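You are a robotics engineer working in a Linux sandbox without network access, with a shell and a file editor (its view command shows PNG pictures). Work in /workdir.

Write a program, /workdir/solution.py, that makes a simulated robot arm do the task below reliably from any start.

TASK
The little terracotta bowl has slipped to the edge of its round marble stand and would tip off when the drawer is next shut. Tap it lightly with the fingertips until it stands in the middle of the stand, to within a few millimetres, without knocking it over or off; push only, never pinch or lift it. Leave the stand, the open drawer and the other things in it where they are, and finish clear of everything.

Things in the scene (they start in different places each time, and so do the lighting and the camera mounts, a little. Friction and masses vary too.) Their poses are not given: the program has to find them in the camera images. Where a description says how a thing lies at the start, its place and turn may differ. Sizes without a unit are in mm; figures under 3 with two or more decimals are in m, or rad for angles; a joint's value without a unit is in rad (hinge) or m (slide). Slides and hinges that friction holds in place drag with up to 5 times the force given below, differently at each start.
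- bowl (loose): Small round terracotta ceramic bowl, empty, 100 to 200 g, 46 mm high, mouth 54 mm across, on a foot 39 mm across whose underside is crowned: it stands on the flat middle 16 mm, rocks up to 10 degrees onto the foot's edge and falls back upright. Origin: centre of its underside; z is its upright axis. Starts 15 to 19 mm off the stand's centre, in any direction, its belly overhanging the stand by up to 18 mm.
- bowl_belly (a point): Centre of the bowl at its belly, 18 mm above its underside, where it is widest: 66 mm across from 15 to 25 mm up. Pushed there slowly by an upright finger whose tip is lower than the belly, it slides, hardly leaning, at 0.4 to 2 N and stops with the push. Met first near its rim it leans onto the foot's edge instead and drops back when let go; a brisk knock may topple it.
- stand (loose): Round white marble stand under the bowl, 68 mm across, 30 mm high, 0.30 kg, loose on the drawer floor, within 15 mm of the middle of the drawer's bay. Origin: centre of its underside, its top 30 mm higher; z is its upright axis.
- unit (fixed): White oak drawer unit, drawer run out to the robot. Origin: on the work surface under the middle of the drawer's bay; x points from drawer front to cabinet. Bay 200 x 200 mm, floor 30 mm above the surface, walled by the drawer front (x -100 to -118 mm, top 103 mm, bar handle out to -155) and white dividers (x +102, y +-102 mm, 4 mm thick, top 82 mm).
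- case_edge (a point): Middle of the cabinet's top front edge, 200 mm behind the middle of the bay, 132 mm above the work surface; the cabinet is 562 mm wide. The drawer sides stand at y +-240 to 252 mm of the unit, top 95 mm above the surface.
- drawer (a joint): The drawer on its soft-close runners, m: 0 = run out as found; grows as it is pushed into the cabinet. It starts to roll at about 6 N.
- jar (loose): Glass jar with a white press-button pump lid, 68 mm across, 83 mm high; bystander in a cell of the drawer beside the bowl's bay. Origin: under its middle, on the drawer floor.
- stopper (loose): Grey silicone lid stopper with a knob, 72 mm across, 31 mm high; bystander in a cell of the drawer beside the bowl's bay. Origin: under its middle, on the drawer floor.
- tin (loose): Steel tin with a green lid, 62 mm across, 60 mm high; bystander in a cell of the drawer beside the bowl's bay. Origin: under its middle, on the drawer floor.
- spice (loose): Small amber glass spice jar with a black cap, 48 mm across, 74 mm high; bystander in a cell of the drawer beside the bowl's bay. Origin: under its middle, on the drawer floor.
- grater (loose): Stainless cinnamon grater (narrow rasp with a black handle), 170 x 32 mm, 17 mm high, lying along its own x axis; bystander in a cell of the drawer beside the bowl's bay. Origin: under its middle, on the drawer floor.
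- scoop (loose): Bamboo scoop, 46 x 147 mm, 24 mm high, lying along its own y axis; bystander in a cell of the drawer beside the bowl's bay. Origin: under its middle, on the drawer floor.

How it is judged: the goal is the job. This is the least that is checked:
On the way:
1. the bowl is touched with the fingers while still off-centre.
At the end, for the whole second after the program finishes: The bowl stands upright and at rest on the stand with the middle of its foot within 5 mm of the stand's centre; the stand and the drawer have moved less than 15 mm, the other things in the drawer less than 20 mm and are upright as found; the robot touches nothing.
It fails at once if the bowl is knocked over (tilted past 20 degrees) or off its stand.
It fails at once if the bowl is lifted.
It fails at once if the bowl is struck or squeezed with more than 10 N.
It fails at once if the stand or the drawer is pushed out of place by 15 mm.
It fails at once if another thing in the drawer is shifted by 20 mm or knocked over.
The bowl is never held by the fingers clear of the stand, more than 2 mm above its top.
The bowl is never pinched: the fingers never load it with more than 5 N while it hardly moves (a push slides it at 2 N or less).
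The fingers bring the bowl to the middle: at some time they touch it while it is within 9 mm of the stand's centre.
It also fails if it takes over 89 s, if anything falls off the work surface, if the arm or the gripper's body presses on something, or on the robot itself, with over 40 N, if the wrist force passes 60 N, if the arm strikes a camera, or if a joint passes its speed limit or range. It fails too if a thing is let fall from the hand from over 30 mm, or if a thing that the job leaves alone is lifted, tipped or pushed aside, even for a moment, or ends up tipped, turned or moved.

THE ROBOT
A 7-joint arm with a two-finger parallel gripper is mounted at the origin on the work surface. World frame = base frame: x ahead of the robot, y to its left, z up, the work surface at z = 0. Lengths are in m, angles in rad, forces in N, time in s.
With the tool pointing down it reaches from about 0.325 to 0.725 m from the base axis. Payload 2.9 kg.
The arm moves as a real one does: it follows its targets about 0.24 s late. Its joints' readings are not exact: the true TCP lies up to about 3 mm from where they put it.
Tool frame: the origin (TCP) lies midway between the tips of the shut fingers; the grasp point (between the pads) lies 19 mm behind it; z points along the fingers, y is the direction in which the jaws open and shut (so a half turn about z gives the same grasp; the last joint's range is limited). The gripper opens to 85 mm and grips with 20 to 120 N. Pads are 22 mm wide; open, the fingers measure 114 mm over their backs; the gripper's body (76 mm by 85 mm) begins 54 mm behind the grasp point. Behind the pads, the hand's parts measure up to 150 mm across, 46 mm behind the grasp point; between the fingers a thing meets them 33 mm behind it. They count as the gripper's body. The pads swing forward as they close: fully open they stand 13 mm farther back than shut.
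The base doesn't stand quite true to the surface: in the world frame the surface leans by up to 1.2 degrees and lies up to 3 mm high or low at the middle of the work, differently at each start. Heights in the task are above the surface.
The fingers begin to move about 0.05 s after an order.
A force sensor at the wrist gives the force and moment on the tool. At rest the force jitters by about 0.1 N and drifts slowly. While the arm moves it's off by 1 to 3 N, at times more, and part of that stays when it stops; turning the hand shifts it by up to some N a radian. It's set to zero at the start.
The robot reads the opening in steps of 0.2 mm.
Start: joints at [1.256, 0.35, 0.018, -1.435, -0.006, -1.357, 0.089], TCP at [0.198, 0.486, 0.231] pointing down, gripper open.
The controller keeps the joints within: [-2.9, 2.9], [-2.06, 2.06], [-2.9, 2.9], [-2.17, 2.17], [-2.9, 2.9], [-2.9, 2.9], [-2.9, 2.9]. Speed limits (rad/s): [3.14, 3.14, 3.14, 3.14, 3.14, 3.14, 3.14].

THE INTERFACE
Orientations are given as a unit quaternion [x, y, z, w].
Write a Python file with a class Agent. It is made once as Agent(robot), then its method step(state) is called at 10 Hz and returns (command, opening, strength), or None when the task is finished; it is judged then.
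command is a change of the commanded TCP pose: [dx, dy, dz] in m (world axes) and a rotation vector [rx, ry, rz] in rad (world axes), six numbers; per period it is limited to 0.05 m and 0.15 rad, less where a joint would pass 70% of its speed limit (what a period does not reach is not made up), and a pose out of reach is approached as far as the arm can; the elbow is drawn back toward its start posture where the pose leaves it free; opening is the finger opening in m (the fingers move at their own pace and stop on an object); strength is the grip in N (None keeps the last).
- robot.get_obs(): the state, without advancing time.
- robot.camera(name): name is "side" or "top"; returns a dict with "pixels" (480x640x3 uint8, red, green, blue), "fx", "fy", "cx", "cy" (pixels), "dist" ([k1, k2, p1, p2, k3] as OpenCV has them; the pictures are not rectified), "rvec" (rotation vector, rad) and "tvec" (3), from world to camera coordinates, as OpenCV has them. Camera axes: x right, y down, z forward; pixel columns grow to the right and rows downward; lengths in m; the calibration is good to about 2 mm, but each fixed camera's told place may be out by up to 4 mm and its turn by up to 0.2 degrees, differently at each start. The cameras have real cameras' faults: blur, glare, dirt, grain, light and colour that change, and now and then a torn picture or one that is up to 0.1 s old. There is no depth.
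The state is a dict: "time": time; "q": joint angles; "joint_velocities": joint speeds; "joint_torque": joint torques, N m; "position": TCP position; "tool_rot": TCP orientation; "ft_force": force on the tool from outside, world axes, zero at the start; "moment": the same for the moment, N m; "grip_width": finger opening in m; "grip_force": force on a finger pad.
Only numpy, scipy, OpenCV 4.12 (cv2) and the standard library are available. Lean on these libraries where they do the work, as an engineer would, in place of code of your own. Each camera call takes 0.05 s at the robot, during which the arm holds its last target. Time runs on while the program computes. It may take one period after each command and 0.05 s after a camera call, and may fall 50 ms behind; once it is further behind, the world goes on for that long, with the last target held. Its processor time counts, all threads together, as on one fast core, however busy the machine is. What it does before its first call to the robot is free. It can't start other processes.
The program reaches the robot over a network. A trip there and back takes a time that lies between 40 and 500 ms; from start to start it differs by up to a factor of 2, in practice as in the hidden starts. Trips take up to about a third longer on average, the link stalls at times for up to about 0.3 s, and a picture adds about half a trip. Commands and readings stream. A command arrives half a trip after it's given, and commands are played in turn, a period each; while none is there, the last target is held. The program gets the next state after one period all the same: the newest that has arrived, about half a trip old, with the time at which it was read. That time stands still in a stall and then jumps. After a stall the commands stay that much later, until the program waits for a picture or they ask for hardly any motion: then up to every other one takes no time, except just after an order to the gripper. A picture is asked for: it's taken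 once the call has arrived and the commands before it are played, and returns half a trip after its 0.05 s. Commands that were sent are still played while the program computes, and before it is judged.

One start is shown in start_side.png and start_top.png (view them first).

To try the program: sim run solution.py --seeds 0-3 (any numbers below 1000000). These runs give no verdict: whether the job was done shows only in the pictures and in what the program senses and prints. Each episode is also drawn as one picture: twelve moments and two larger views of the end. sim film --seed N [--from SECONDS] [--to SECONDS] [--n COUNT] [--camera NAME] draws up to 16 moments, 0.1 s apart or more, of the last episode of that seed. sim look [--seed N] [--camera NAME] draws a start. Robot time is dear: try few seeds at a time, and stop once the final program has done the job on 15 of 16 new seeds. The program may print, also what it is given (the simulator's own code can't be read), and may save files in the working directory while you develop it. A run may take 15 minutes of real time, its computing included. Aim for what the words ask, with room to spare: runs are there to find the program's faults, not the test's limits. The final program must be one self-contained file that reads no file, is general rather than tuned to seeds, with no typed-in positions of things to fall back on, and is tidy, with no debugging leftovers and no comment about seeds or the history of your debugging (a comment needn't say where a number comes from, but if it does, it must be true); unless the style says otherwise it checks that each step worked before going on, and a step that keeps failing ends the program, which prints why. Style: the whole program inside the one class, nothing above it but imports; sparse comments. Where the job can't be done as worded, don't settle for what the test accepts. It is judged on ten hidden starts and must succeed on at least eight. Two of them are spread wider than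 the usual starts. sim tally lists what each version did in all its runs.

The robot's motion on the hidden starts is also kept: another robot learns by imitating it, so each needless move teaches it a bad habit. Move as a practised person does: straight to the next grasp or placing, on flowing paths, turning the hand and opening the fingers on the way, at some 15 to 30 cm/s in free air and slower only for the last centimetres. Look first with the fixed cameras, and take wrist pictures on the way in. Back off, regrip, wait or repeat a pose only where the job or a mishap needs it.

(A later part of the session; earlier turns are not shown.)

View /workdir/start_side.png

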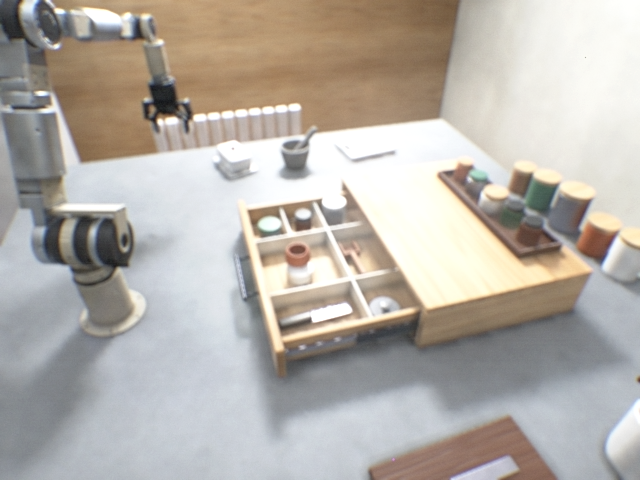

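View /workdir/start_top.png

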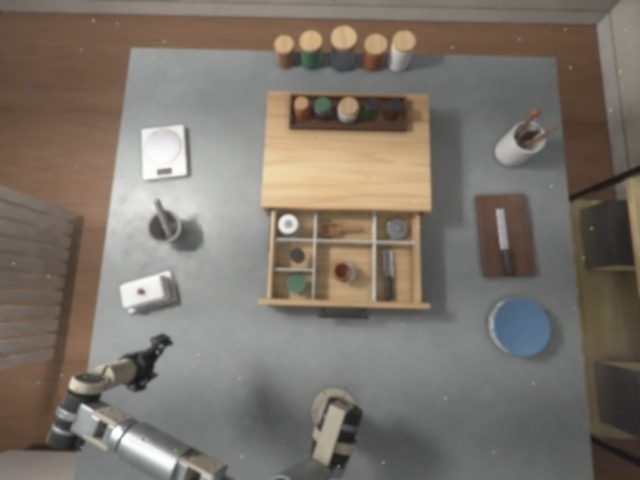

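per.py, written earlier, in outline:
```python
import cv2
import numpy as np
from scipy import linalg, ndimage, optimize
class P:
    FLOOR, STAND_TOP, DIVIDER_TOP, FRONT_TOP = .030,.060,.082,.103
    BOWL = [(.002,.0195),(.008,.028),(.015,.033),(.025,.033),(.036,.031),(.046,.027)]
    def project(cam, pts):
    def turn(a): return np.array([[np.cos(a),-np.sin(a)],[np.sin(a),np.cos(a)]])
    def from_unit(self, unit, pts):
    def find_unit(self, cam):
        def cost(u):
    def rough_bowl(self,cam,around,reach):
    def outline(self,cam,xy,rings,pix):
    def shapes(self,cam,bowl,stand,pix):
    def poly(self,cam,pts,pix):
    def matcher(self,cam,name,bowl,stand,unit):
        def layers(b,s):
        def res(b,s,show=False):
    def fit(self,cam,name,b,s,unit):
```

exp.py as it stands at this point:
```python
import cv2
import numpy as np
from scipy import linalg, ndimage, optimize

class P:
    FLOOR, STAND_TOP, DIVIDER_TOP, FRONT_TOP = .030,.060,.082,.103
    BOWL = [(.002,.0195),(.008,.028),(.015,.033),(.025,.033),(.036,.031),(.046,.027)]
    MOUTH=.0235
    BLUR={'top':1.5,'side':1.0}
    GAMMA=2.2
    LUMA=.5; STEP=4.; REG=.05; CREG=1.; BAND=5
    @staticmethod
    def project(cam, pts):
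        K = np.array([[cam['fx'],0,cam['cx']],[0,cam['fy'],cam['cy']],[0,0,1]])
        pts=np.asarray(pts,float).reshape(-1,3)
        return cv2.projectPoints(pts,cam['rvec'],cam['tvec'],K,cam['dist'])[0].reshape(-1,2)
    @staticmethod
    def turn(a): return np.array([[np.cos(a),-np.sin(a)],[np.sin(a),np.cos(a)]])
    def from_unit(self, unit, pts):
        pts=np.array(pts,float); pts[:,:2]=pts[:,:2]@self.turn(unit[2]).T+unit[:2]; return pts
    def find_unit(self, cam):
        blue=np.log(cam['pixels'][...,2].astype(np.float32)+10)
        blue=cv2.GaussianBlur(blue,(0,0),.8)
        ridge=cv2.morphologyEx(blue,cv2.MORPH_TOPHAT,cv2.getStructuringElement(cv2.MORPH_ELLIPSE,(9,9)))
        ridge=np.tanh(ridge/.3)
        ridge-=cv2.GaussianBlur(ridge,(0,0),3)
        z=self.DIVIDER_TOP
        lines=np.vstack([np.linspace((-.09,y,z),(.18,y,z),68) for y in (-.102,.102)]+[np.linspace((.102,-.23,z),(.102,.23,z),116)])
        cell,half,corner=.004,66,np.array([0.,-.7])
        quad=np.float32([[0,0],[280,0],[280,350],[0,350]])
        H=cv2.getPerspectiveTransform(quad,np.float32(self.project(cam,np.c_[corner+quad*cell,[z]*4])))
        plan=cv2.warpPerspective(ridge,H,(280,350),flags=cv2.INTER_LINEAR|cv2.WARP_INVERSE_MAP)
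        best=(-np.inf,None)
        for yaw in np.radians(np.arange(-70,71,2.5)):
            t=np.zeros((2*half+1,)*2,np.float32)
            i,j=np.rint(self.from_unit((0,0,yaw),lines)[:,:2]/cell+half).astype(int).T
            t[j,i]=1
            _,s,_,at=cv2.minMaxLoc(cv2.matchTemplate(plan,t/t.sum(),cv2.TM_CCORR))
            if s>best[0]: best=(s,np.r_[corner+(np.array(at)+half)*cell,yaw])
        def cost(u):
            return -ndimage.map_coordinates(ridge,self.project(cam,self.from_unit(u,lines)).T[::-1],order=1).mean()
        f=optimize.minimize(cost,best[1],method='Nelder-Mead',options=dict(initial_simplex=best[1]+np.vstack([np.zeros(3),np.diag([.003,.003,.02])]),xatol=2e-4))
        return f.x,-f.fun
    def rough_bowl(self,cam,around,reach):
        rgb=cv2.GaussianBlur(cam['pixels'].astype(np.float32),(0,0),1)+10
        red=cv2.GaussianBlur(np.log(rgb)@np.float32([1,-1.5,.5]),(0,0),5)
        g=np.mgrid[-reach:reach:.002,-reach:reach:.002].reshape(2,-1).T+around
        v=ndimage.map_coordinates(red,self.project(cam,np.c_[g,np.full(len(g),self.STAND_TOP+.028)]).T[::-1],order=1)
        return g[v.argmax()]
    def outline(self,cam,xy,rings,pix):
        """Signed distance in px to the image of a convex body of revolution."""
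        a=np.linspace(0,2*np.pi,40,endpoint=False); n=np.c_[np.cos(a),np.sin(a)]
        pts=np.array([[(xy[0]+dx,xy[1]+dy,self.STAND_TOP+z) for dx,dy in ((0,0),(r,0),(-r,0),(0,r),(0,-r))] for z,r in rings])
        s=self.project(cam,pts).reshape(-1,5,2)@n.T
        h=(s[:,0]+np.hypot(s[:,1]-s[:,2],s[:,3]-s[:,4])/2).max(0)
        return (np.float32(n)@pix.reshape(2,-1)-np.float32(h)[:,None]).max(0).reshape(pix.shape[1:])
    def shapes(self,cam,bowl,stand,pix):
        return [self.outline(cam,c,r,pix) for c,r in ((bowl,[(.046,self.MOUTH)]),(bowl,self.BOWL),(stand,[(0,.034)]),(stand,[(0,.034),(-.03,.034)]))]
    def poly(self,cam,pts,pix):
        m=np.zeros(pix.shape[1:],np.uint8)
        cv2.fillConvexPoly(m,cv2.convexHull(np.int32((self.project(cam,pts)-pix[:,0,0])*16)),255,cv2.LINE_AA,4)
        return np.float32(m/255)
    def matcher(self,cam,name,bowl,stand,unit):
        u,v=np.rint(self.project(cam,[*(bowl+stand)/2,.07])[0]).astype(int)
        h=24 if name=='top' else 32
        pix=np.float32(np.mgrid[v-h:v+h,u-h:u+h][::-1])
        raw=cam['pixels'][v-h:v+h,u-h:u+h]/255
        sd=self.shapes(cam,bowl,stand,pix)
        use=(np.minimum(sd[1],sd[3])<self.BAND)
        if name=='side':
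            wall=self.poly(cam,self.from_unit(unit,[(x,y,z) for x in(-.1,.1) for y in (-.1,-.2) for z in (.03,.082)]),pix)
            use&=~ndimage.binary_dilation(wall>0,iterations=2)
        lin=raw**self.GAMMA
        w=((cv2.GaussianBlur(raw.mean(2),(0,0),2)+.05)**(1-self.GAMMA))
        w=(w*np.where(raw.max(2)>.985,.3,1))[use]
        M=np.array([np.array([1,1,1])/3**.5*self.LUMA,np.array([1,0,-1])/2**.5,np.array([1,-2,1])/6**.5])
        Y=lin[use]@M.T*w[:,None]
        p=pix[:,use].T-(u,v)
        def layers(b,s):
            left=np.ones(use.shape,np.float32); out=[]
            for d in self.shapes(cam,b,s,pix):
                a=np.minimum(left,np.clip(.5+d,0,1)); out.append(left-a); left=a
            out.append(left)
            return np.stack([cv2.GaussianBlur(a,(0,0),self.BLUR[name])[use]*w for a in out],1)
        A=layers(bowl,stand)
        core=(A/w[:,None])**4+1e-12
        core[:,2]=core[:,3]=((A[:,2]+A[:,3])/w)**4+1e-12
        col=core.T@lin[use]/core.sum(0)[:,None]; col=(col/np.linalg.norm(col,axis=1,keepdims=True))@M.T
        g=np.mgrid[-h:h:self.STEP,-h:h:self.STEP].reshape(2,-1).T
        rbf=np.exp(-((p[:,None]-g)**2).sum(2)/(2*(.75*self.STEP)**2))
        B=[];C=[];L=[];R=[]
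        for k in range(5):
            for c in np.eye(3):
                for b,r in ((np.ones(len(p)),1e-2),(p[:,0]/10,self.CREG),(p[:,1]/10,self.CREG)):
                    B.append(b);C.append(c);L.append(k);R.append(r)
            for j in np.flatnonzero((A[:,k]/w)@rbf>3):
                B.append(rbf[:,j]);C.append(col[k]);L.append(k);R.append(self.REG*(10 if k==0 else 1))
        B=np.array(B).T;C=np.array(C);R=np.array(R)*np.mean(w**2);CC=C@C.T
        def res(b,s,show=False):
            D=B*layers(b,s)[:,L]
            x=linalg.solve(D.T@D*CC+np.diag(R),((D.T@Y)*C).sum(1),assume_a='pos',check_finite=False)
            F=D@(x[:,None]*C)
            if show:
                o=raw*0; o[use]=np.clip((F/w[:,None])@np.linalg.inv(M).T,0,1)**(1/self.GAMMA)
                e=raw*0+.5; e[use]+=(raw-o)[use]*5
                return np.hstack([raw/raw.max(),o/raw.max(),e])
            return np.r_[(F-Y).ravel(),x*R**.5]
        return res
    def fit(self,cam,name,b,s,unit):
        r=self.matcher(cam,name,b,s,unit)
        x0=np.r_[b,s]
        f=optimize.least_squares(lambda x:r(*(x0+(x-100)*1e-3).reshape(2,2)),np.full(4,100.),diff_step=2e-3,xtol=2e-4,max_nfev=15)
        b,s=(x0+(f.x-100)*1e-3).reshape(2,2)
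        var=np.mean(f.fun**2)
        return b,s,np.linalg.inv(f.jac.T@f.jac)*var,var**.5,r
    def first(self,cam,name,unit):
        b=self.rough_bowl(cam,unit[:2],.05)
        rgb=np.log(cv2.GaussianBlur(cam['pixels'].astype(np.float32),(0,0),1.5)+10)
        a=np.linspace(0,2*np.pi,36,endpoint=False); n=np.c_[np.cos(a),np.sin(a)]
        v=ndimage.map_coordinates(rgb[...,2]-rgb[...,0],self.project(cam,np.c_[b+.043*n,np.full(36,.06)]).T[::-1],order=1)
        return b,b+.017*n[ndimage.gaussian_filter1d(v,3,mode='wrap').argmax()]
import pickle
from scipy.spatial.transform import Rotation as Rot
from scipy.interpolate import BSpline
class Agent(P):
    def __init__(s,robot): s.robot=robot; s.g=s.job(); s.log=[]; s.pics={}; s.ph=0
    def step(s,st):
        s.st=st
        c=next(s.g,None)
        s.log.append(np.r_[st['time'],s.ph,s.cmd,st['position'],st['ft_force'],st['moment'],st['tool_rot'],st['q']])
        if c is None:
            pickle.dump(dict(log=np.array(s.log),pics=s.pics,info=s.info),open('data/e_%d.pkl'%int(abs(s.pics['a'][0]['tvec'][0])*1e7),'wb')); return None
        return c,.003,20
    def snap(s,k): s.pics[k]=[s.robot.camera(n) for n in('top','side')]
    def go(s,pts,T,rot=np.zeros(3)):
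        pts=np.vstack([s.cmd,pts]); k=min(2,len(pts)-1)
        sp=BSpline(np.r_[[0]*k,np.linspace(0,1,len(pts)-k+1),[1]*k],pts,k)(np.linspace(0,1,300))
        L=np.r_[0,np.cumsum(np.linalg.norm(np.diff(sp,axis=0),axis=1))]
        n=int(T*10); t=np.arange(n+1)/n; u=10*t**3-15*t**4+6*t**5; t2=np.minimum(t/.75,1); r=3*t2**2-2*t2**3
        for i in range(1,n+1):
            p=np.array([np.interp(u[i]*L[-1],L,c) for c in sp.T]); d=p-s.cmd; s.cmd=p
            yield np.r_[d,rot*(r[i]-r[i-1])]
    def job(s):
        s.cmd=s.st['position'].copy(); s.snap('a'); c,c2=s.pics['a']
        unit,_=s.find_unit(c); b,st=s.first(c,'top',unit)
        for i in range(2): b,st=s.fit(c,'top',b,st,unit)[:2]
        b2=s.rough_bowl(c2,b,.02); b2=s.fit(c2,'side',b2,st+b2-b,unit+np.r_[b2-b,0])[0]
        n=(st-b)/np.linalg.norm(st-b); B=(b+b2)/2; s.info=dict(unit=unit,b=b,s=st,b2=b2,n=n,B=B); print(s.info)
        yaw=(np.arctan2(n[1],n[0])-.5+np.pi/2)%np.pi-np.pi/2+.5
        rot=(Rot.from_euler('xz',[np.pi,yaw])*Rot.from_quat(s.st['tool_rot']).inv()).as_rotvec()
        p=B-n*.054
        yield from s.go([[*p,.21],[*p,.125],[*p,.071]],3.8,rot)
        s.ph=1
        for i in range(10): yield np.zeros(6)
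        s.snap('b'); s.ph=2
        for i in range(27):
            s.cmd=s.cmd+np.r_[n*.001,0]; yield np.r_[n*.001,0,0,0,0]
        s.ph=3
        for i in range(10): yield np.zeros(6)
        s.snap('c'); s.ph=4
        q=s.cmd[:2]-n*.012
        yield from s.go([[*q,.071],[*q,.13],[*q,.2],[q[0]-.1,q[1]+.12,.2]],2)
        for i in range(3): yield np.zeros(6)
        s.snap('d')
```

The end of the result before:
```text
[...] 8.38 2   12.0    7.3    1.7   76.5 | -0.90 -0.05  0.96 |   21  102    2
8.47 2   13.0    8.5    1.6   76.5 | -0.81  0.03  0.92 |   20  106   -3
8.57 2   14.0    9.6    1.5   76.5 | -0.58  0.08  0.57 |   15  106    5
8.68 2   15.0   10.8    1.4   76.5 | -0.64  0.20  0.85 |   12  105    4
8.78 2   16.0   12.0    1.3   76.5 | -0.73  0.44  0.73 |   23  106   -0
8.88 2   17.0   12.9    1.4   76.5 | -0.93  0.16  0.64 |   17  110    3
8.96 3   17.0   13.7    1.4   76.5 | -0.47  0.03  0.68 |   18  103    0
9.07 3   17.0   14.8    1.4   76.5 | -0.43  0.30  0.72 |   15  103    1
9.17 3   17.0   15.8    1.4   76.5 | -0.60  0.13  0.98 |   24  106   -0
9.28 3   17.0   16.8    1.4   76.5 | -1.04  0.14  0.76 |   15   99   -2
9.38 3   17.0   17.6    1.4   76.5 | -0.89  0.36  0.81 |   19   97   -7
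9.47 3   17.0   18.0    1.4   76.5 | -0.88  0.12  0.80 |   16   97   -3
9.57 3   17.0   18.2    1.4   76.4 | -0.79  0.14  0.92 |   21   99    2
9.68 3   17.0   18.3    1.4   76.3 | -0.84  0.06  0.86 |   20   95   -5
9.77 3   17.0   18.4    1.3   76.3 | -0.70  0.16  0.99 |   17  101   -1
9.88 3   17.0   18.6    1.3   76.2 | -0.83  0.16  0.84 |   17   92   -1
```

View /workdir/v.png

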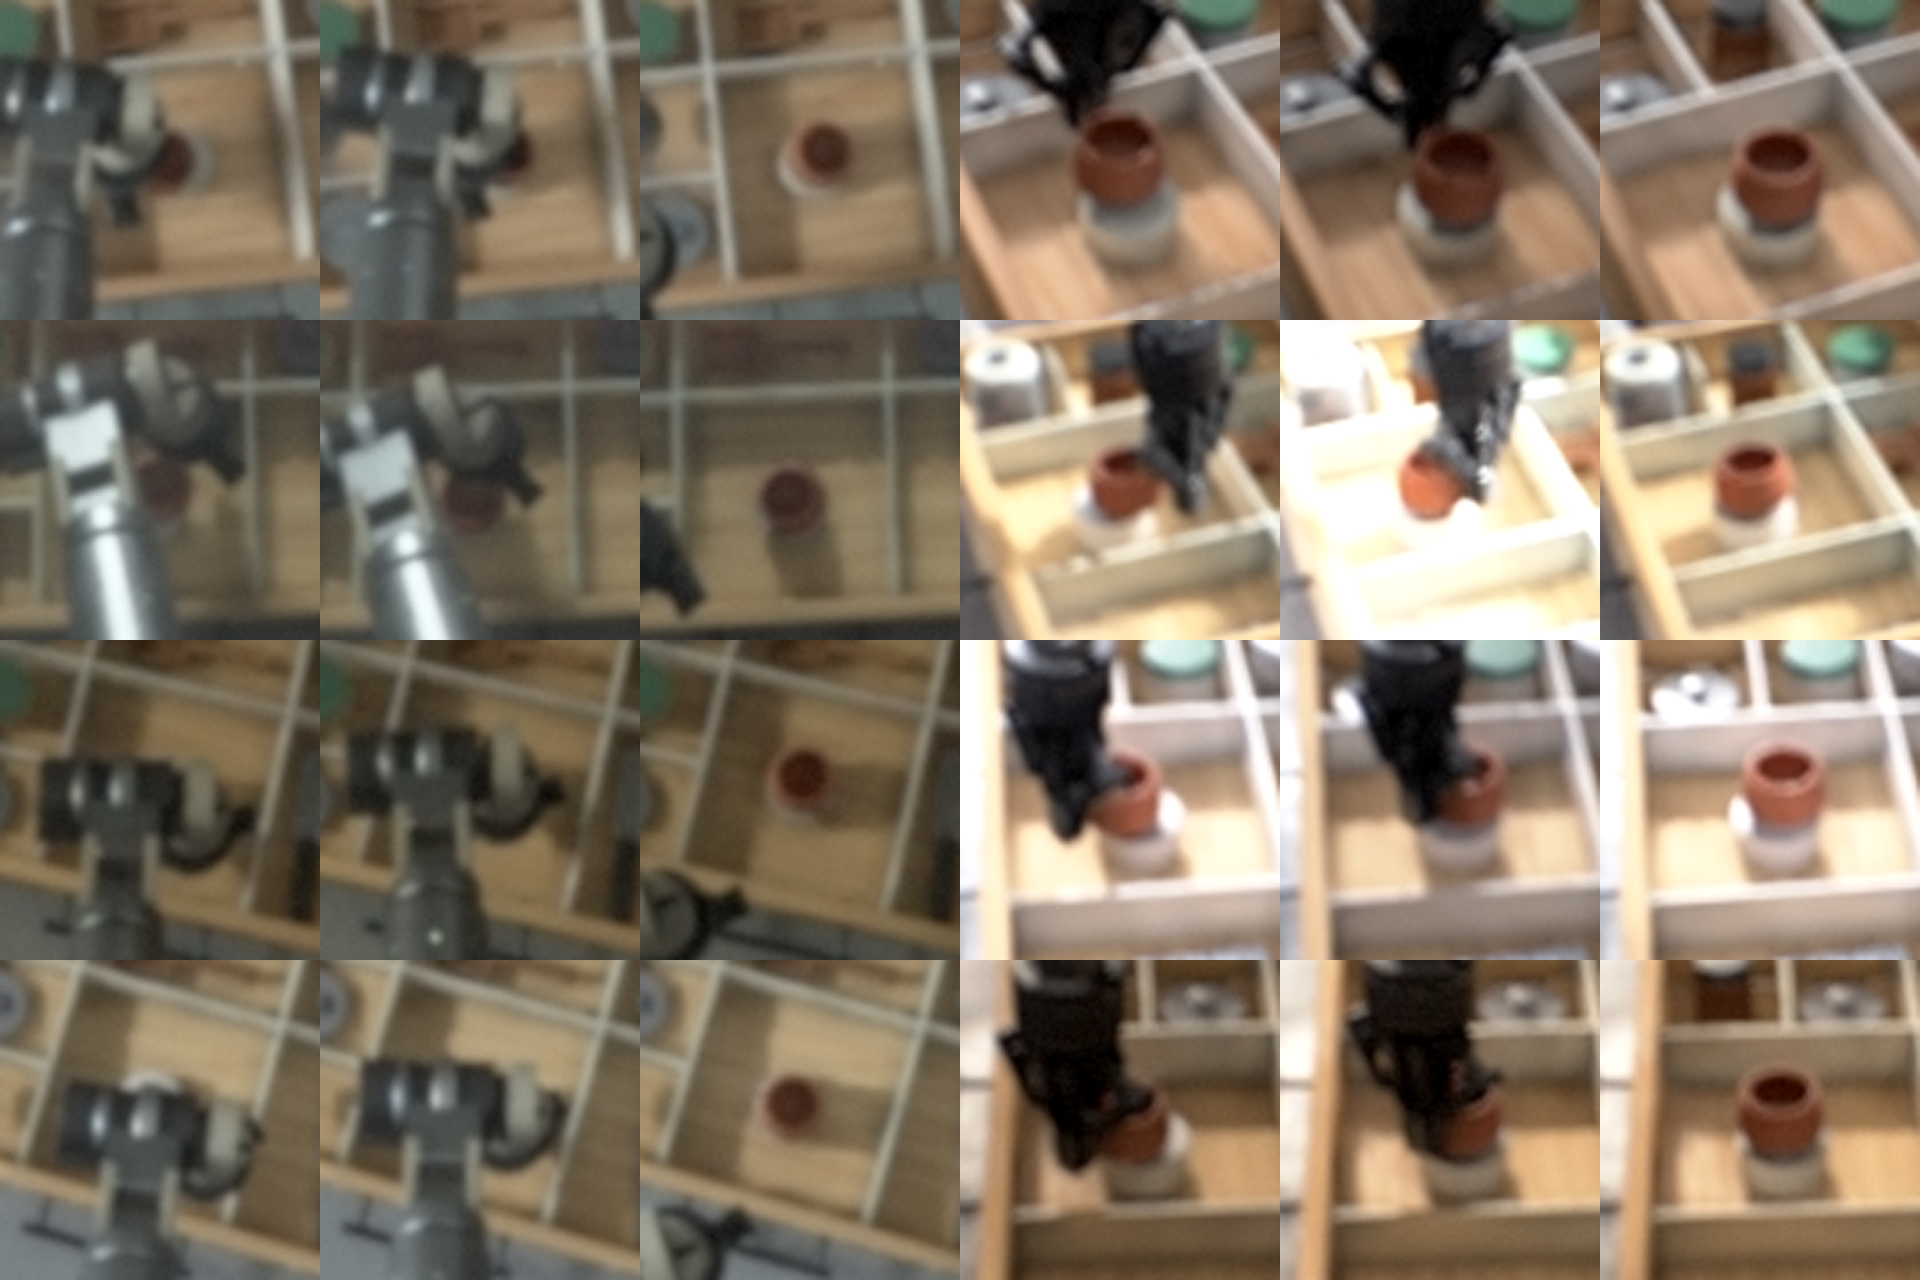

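```bash
cd /workdir; cat > t4.py <<'E'
from per import *
import pickle
from scipy.spatial.transform import Rotation as Rot
np.set_printoptions(precision=2,suppress=True,linewidth=200)
p=P()
for k in range(4):
    d=pickle.load(open(f'data/e{k}.pkl','rb')); I=d['info']; n=I['n']; R=np.array([n,[-n[1],n[0]]])
    print(k,d['log'][:4,5:8]*1e3)
    l=d['log'][70]; M=Rot.from_quat(l[14:18]).as_matrix(); print(' tool x',R@M[:2,0]*57.3,'z',R@M[:2,2]*57.3, 'cam diff',R@(I['b']-I['b2'])*1e3)
    for j,(nm,b0) in enumerate((('top',I['b']),('side',I['b2']))):
        c=d['pics']['d'][j]; s=I['s']+b0-I['b']; b=p.rough_bowl(c,s,.02)
        for i in range(2): b,s,*_=p.fit(c,nm,b,s,I['unit']+np.r_[b0-I['b'],0])
        print(' ',nm,'moved',R@(b-b0)*1e3,'off now',R@(b-s)*1e3,'stand',R@(s-b0)*1e3,R@(I['s']-I['b'])*1e3)
E
python3 t4.py; sim film --seed 0 --from 8 --to 11 --n 4
```

View /workdir/pics/film_10_0.png

```text
0 [[196.62 487.58 231.01]
 [196.68 487.63 231.12]
 [196.68 487.62 231.12]
 [196.68 487.62 231.12]]
 tool x [-57.3    0.04] z [0.09 0.16] cam diff [-2.46  4.63]
  top moved [21.29  2.62] off now [5.96 4.  ] stand [15.33 -1.38] [18.77  0.  ]
  side moved [20.74  3.78] off now [2.58 5.3 ] stand [18.16 -1.52] [18.77  0.  ]
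1 [[192.37 488.76 230.77]
 [192.17 488.86 230.81]
 [192.2  488.84 230.81]
 [192.2  488.84 230.82]]
 tool x [-57.3    0.28] z [-0.01  0.36] cam diff [10.05 -0.48]
  top moved [11.17  1.67] off now [-13.84  -2.68] stand [25.01  4.35] [18.16  0.  ]
  side moved [12.69  5.65] off now [-1.59  0.86] stand [14.28  4.79] [18.16  0.  ]
2 [[197.61 487.2  231.01]
 [197.67 487.24 231.13]
 [197.67 487.24 231.13]
 [197.67 487.24 231.13]]
 tool x [57.3   0.09] z [-0.09 -0.1 ] cam diff [ 1.74 -5.24]
  top moved [19.94 -3.35] off now [ 7.87 -4.99] stand [12.07  1.64] [16.04  0.  ]
  side moved [21.61 -6.38] off now [ 8.85 -3.89] stand [12.76 -2.49] [16.04  0.  ]
3 [[197.15 484.47 225.8 ]
 [197.05 484.59 225.97]
 [197.07 484.58 225.96]
 [197.07 484.58 225.96]]
 tool x [57.3   0.13] z [ 0.54 -0.01] cam diff [2.24 0.99]
  top moved [13.09 -1.76] off now [-7.03 -1.45] stand [20.13 -0.31] [19.86 -0.  ]
  side moved [15.03 -1.61] off now [-1.83  0.55] stand [16.85 -2.15] [19.86 -0.  ]
picture: /workdir/pics/part_0_0.png
```

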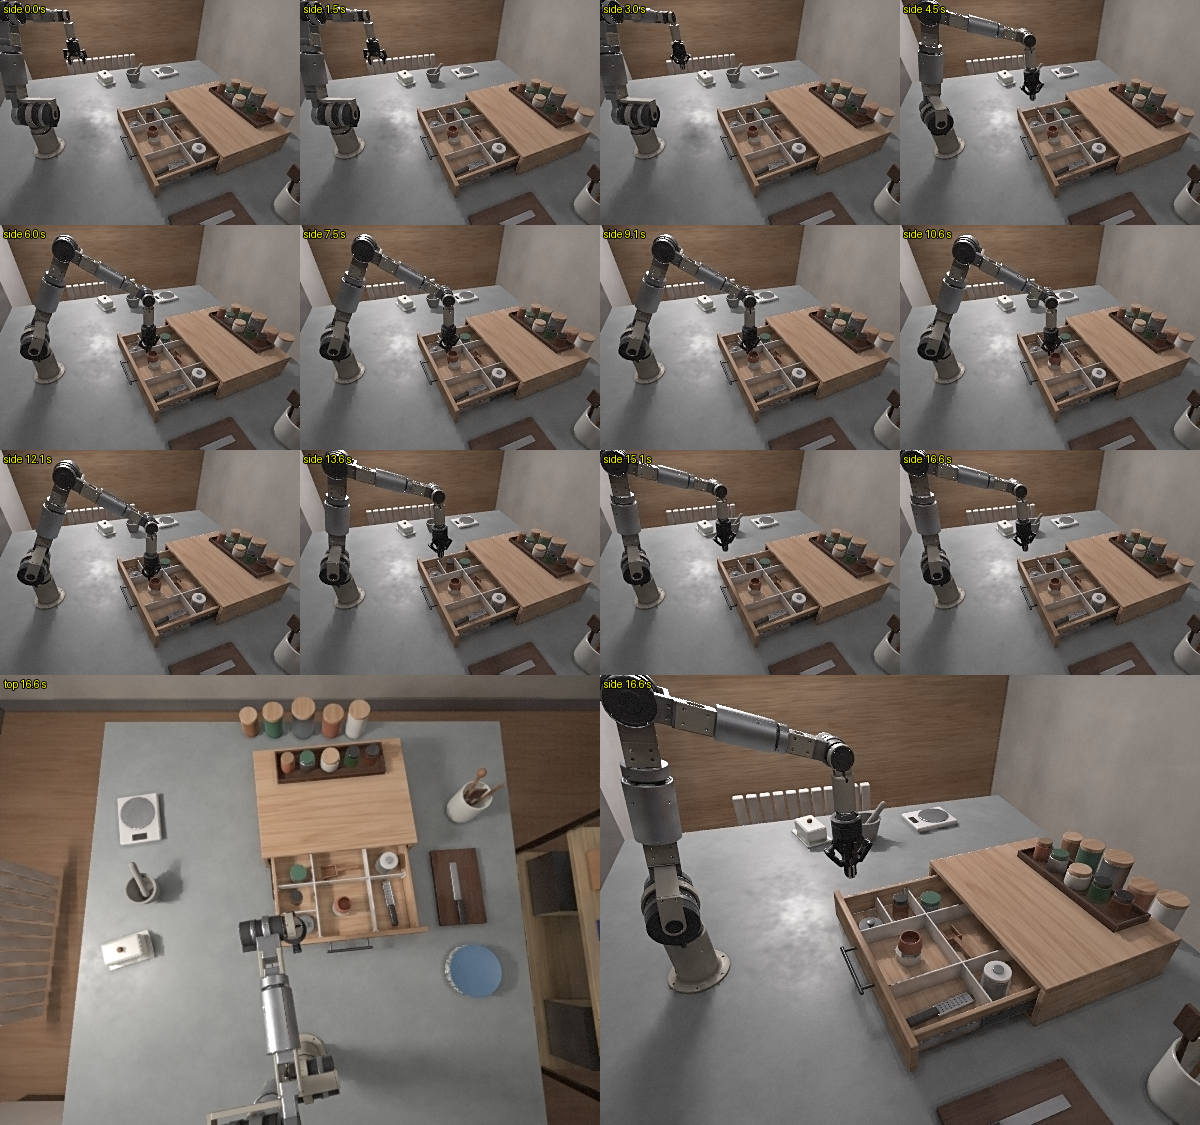

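```bash
cd /workdir; sim film --seed 0 --from 13.2 --to 13.3 --n 1;  python3 -c "
import cv2,pickle,numpy as np
from per import P
a=cv2.imread('pics/part_0_0.png');print(a.shape)
r=[]
for k in range(4):
    a=cv2.imread(f'pics/film_10_{k}.png')[675:,600:]
    d=pickle.load(open(f'data/e{k}.pkl','rb'));u,v=(P.project(d['pics']['d'][1],d['log'][-1,5:8])[0]*600/640).astype(int)
    u2,v2=(P.project(d['pics']['d'][1],[*d['info']['s'],.07])[0]*600/640).astype(int)
    u3,v3=(P.project(d['pics']['d'][0],[*d['info']['s'],.07])[0]*600/640).astype(int);t=cv2.imread(f'pics/film_10_{k}.png')[675:,:600]
    r.append(np.vstack([cv2.resize(x,(450,450),interpolation=cv2.INTER_CUBIC) for x in (a[v-55:v+10,u-32:u+33],a[v2-25:v2+25,u2-25:u2+25],t[v3-18:v3+18,u3-18:u3+18])]))
cv2.imwrite('v.png',(255*(np.hstack(r)/255)**.6).astype('uint8'))"
```

View /workdir/v.png

```text
picture: /workdir/pics/part_1_0.png
(900, 1200, 3)
```

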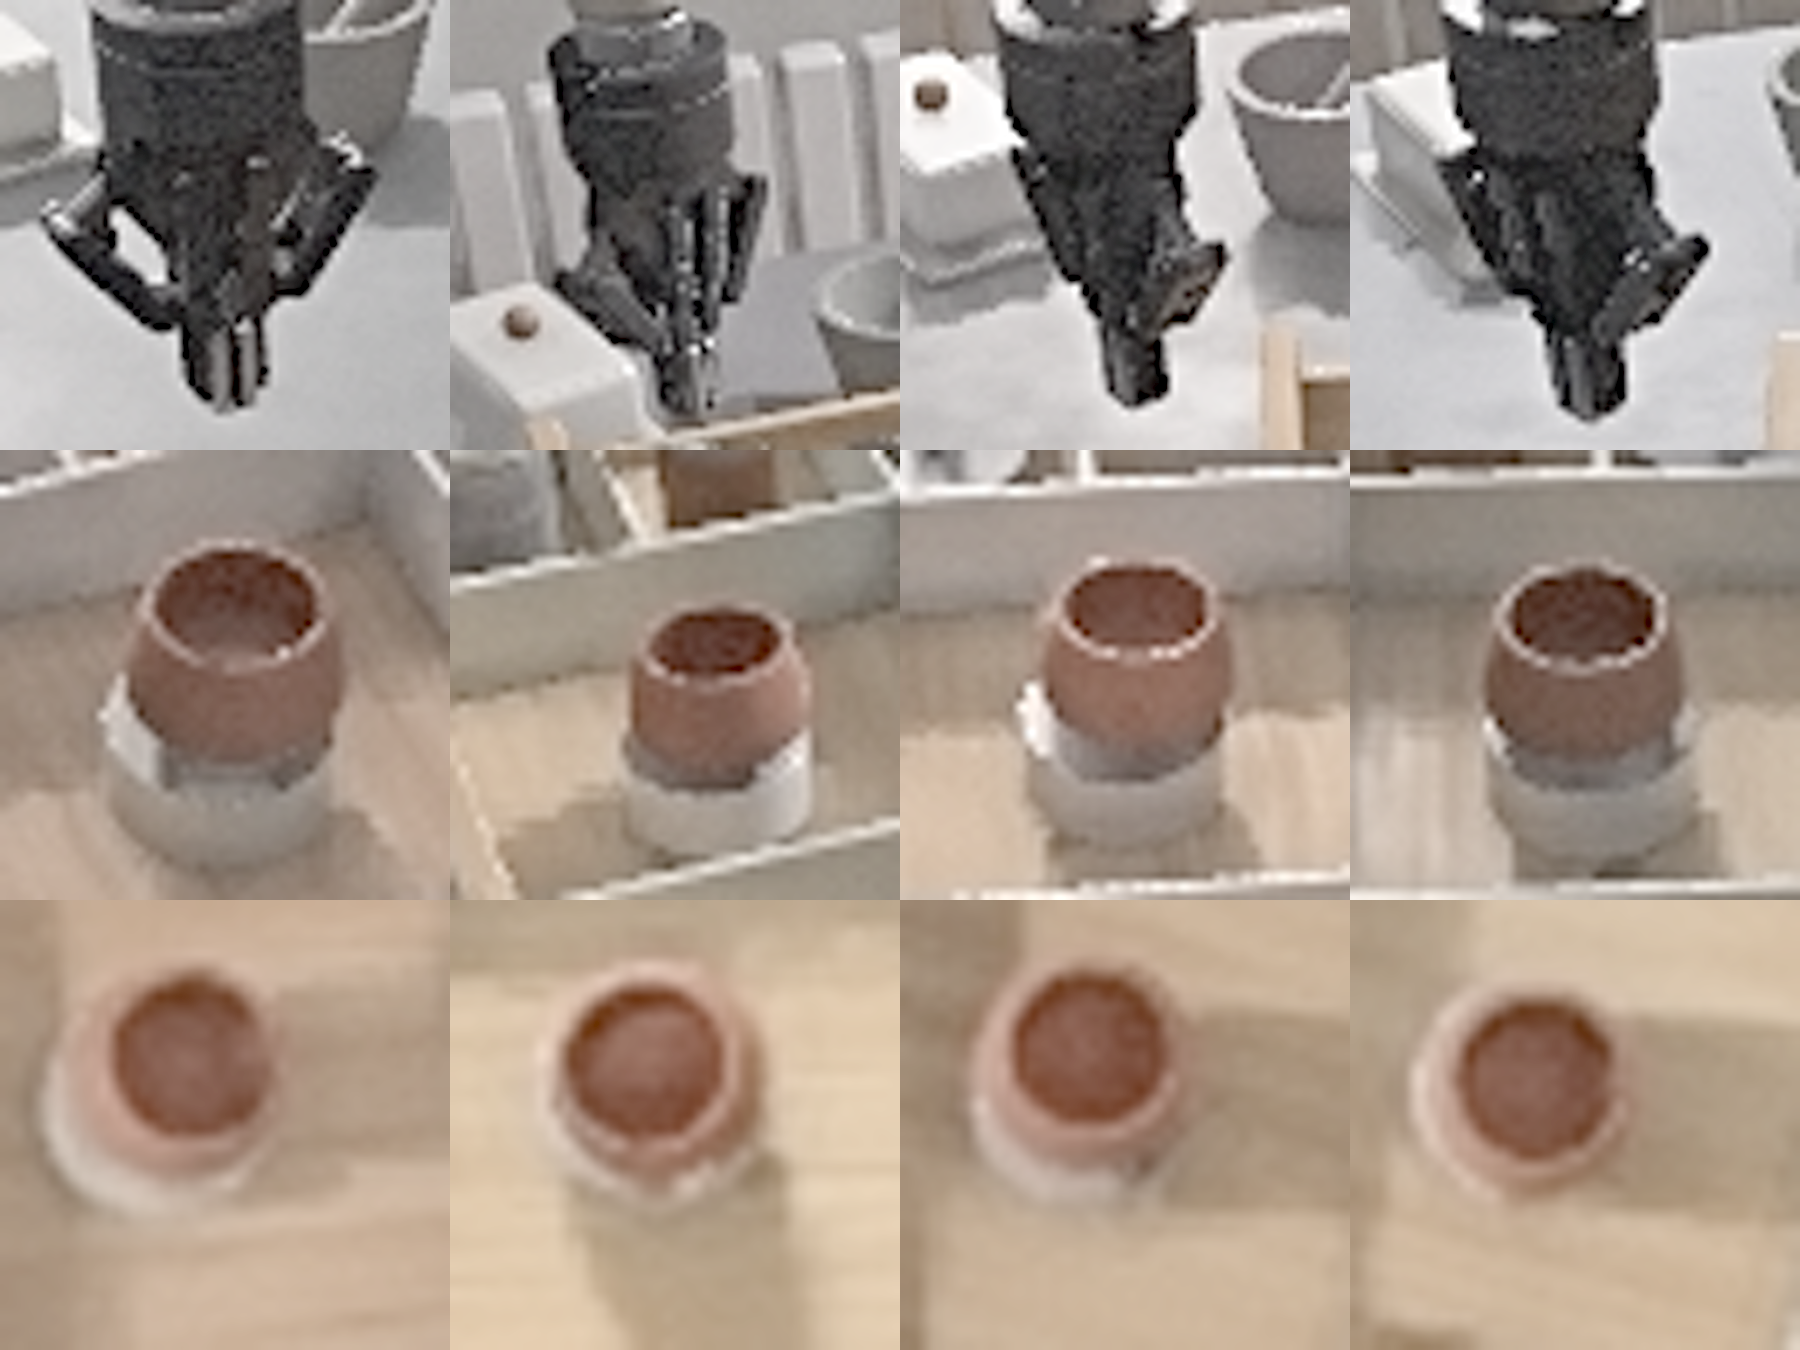

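```bash
cd /workdir; python3 -c "
import cv2;print(cv2.imread('pics/part_1_0.png').shape)"
sed -i "s/s.cmd=s.st\['position'\].copy()/s.cmd=np.array([.198,.486,.231])/; s/s.snap('b'); //; s/s.snap('c'); //" exp.py
sed "s/return c,.003,20/return c,0,20/; s/np.arctan2(n\[1\],n\[0\])-.5+np.pi\/2/np.arctan2(n[1],n[0])-.5/; s/n\*.054/n*.057/" exp.py > expb.py
sed "s/return c,.003,20/return c,.024,20/; s/n\*.054/n*.052/" exp.py > expv.py
for t in b v; do sim run exp$t.py --seeds 0-2 | grep -v unit; i=0; for k in 207208 414943 83643; do mv data/e_$k.pkl data/$t$i.pkl; i=$((i+1)); done; done
cat > t4.py <<'E'
from per import *
import pickle
np.set_printoptions(precision=1,suppress=True,linewidth=300)
p=P()
for t in 'bv':
  for k in range(3):
    d=pickle.load(open(f'data/{t}{k}.pkl','rb')); I=d['info']; n=I['n']; R=np.array([n,[-n[1],n[0]]])
    L=d['log'];L=L[(L[:,1]>1)&(L[:,1]<4)];print(t,k)
    for nm,v in zip(['x','y','Mx','My','Mz'],np.c_[(L[:,5:7]-I['B']+n*.044)@R.T,(L[:,11:13]-L[:8,11:13].mean(0))@R.T,L[:,13]-L[:8,13].mean()].T): print('%3s'%nm,*['%3.0f'%(x*1e3) for x in v])
    for j,(nm,b0) in enumerate((('top',I['b']),('side',I['b2']))):
        c=d['pics']['d'][j]; s=I['s']+b0-I['b']; b=p.rough_bowl(c,s,.02)
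        for i in range(2): b,s,*_=p.fit(c,nm,b,s,I['unit']+np.r_[b0-I['b'],0])
        print(' ',nm,'moved',R@(b-b0)*1e3,'off now',R@(b-s)*1e3)
E
python3 t4.py
```

```text
(450, 1200, 3)
seed 0: ran (14.59 s, 0.72 s of it while the program computed)
  peaks (forces smoothed over 0.04 s; joint_speed as a share of its limit): {'wrist_N': 1.82, 'joint_speed': 0.24}
  printed:
seed 1: ran (13.92 s, 0.35 s of it while the program computed)
  peaks (forces smoothed over 0.04 s; joint_speed as a share of its limit): {'wrist_N': 1.85, 'joint_speed': 0.16}
  printed:
seed 2: ran (14.28 s, 0.42 s of it while the program computed)
  peaks (forces smoothed over 0.04 s; joint_speed as a share of its limit): {'wrist_N': 2.01, 'joint_speed': 0.38}
  printed:
seed 0 drawn, picture: /workdir/pics/film_13_0.png
seed 1 drawn, picture: /workdir/pics/film_13_1.png
seed 2 drawn, picture: /workdir/pics/film_13_2.png
3 run
seed 0: ran (14.68 s, 0.83 s of it while the program computed)
  peaks (forces smoothed over 0.04 s; joint_speed as a share of its limit): {'wrist_N': 1.84, 'joint_speed': 0.38}
  printed:
seed 1: ran (13.92 s, 0.33 s of it while the program computed)
  peaks (forces smoothed over 0.04 s; joint_speed as a share of its limit): {'wrist_N': 2.17, 'joint_speed': 0.19}
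  printed:
seed 2: ran (14.28 s, 0.42 s of it while the program computed)
  peaks (forces smoothed over 0.04 s; joint_speed as a share of its limit): {'wrist_N': 2.13, 'joint_speed': 0.21}
  printed:
seed 0 drawn, picture: /workdir/pics/film_16_0.png
seed 1 drawn, picture: /workdir/pics/film_16_1.png
seed 2 drawn, picture: /workdir/pics/film_16_2.png
3 run
b 0
  x -13 -13 -13 -13 -13 -13 -12 -12 -11 -10  -9  -8  -7  -6  -5  -4  -3  -2  -1  -0   1   2   3   4   5   6   7   8   9  10  11  12  13  13  13  14  14
  y  -1  -1  -0  -0  -0  -0  -0  -0  -0  -0  -0  -0  -0  -0  -0  -0  -1  -1  -1  -2  -1  -1  -2  -2  -2  -2  -1  -1  -0  -0   0   0  -0  -0  -0   0   0
 Mx  -0   5   3   2   4  -2  -3  -8  -4  -5   4  -1   5  12   8  -5  -9   2 -19 -13 -26 -25 -24 -26 -23 -29 -21 -21 -21 -17 -18  -2 -20 -20 -21 -21 -17
 My  -1   2  -3  -2  -0   3  -0   2  -0  -0   7   2  -7   7   0  79  83  78  85  89  95  92  91  96  87  92  82  78  71  78  85  63  63  70  68  67  59
 Mz  -2   1  -2   0   1  -2   1   4   5   1  -4   3   1  -3   1  -5  -5   1  -6  -7  -7  -5  -6  -0  -2  -5  -1   1  -6  -2  -4  -4   5  -4  -5  -5  -4
  top moved [17.7  2.3] off now [-3.3 -0.7]
  side moved [17.9  4.1] off now [0.3 5.7]
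b 1
  x -12 -12 -12 -12 -12 -12 -11 -10  -9  -8  -7  -6  -5  -5  -4  -3  -2  -1   0   2   3   4   5   6   7   8   9  10  11  12  13  14  14  14  15  15  15
  y   1   1   0   0   0   0   0   0   0   0   0   0   0   0   0   0   1   0   0   0   0   0   0   0   0   0   0   0   0   0   0   0   0   0  -0  -0  -0
 Mx  -6  -3   1  -5   0   3   8   1   3  -3  -3  -4   0  -3   1  -3   4  -8 -14 -15 -15 -13 -12 -20 -22  -8  -7  -7  -3  -4  -4   4   6   5   5  10   9
 My   2  -4  -3  -0   3  -0  -1   2   5   2  -5   5  -5   3  -0  -4   8  59  56  61  61  55  63  59  58  54  60  65  56  59  66  55  56  59  56  58  56
 Mz  -0   3  -2   1   2  -1   1  -5   2   3  -1  -1   0  -6  -2  -0   2  -4   1  -8  -4  -5  -8  -9  -1  -1  -1   2   3  -1  -5  -1   7  -1   3  -6   3
  top moved [17.6  1.9] off now [-1.7  2. ]
  side moved [18.1  4.6] off now [ 5.8 -4.4]
b 2
  x -14 -14 -14 -13 -13 -13 -13 -12 -12 -11  -9  -7  -6  -5  -5  -4  -3  -2  -0   1   2   3   4   5   6   7   7   9  10  10  12  13  13  13  14  14  14
  y   1   1   1   1   1   1   1   1   1   1   1   0   0   1   1   1   1   1   1   1   1   1   1   1   1   1   1   1   1   1   1   1   1   1   1   1   0
 Mx  -3   4  -2  -2  -0  -2  -0   5   4   5  -1   1  -0   4   0  16   6  20  14  17  21  22  16  15  25  20  25  27  24  29  25  22  22  22  18  19  21
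 My -10   2  -4   7   9  -1   1  -4   2  -3   1   3   6  46  92 102  92  88  87  88  90  89  93  89  90  96  92  92  90  91  90  83  86  82  76  84  77
 Mz   1   4  -1   0   3  -4  -1  -3   3 -11   2   1   3   1   9   8   9   8   5  11   4   1   9   6   2  10   0   2   6   1  -3   7   6   3  11   8   5
  top moved [19.  -2.4] off now [ 6.4 -4.4]
  side moved [20.1 -6. ] off now [ 6. -3.]
v 0
  x  -9  -8  -8  -8  -8  -8  -7  -7  -6  -5  -4  -3  -2  -1   0   1   2   3   4   5   6   7   8   9  10  11  12  13  14  15  16  17  18  18  18  19  19
  y  -1  -1  -1  -1  -0  -0  -0  -0  -0  -0  -0  -1  -1  -1  -1  -1  -1  -2  -1  -1  -1  -1  -1  -1  -1  -1  -0  -0  -0  -0   0   0   0  -0  -0  -0  -0
 Mx   3  -1   1   3   5  -1  -9  -0   1   4   4   4   5   5   6  38  41  49  35 -13 -12  -9  -7  -6 -11  -9  -9 -15 -17 -16 -13 -23  -0  -3   4   5 -10
 My  -3  -6   1  -4   3   3   0   5   1  -1 -10  -4   0   0  -3  82  90  84  72  78  69  76  77  72  72  85  72  81  73  79  75  76  70  64  56  55  61
 Mz   2  -3   3   1  -2  -4   2   1   3   0   5  -1  -5   4  -2  11   8   7   6   4   1   0   4   2   4  -4  -2  -0   1   0  -1   6  -1  -2   7   3   6
  top moved [20.  -1.7] off now [4.  2.2]
  side moved [18.9  0.4] off now [0.8 3. ]
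v 1
  x  -7  -7  -7  -7  -7  -7  -6  -5  -4  -3  -2  -1  -0   1   2   3   4   5   6   7   8   9  10  11  12  13  14  15  15  16  17  18  19  19  20  20  21
  y   0   0   0   0   0   0   0   0   0   0   0   0   0   0   0   0   0   0   0   0   0   0   0   0   0   0   0   0   0   0   0   0   0   0  -0  -0  -0
 Mx   1  -1   2  -0  -2  -0  -0   1   1   1  -3   5  -1  -6   2  25  26  28  27  28   7   0   1   1  -4   1  -5  -3  -2 -10  -7  -9   7   4  16  15  11
 My  -2   6  -1  -4  -4   2  -2   4  -3  -1  -1   0  -2   1  32  52  52  53  56  48  54  56  58  63  64  53  64  58  58  59  59  66  53  53  55  61  44
 Mz  -1   2   3   3  -1  -3  -5   0   6  -0   1   6   6   1   4  10   7   3   5   5   6  -0   4  -3   6  -1   3   2   5   2   5  -1   2  -2  10  10   1
  top moved [17.9 -1.2] off now [ 2.6 -1.5]
  side moved [20.  -0.4] off now [ 6.6 -7. ]
v 2
  x  -9  -8  -8  -8  -8  -8  -7  -7  -7  -6  -4  -2  -1  -1  -0   1   3   3   5   6   7   8   9  10  11  12  12  14  15  15  17  18  18  18  19  19  19
  y   1   1   1   1   1   1   1   1   1   1   1   1   1   1   1   1   1   1   1   1   1   1   1   1   1   1   1   1   1   1   1   1   1   1   1   1   0
 Mx  -2   4  -2  -3  -1  -1   0   5   5  14   1   1  -1  -5  -9   1   8  -0  -2   1   4   3  -5  -5   6  -0   4   5   4   7   3  -0  -1   2  -2   4  13
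 My  -4   4  -4   6   6  -1  -2  -5  -1  17  -1  -1   3  30 106  97 103 100  93  97 100  99 103 100  99 106 101 102  99 100  97  89  93  88  85  85  86
 Mz  -1   3  -3   1   6  -2  -1  -4   3  -8   1   0   2  -4   1   3   7   2   1   6   0  -1   4  -0  -2   8  -1  -0   3   1  -4   3   2   0   8   5   3
  top moved [20.7  1.7] off now [12.4  1.7]
  side moved [21.3 -2.8] off now [ 6.9 -0.1]
```

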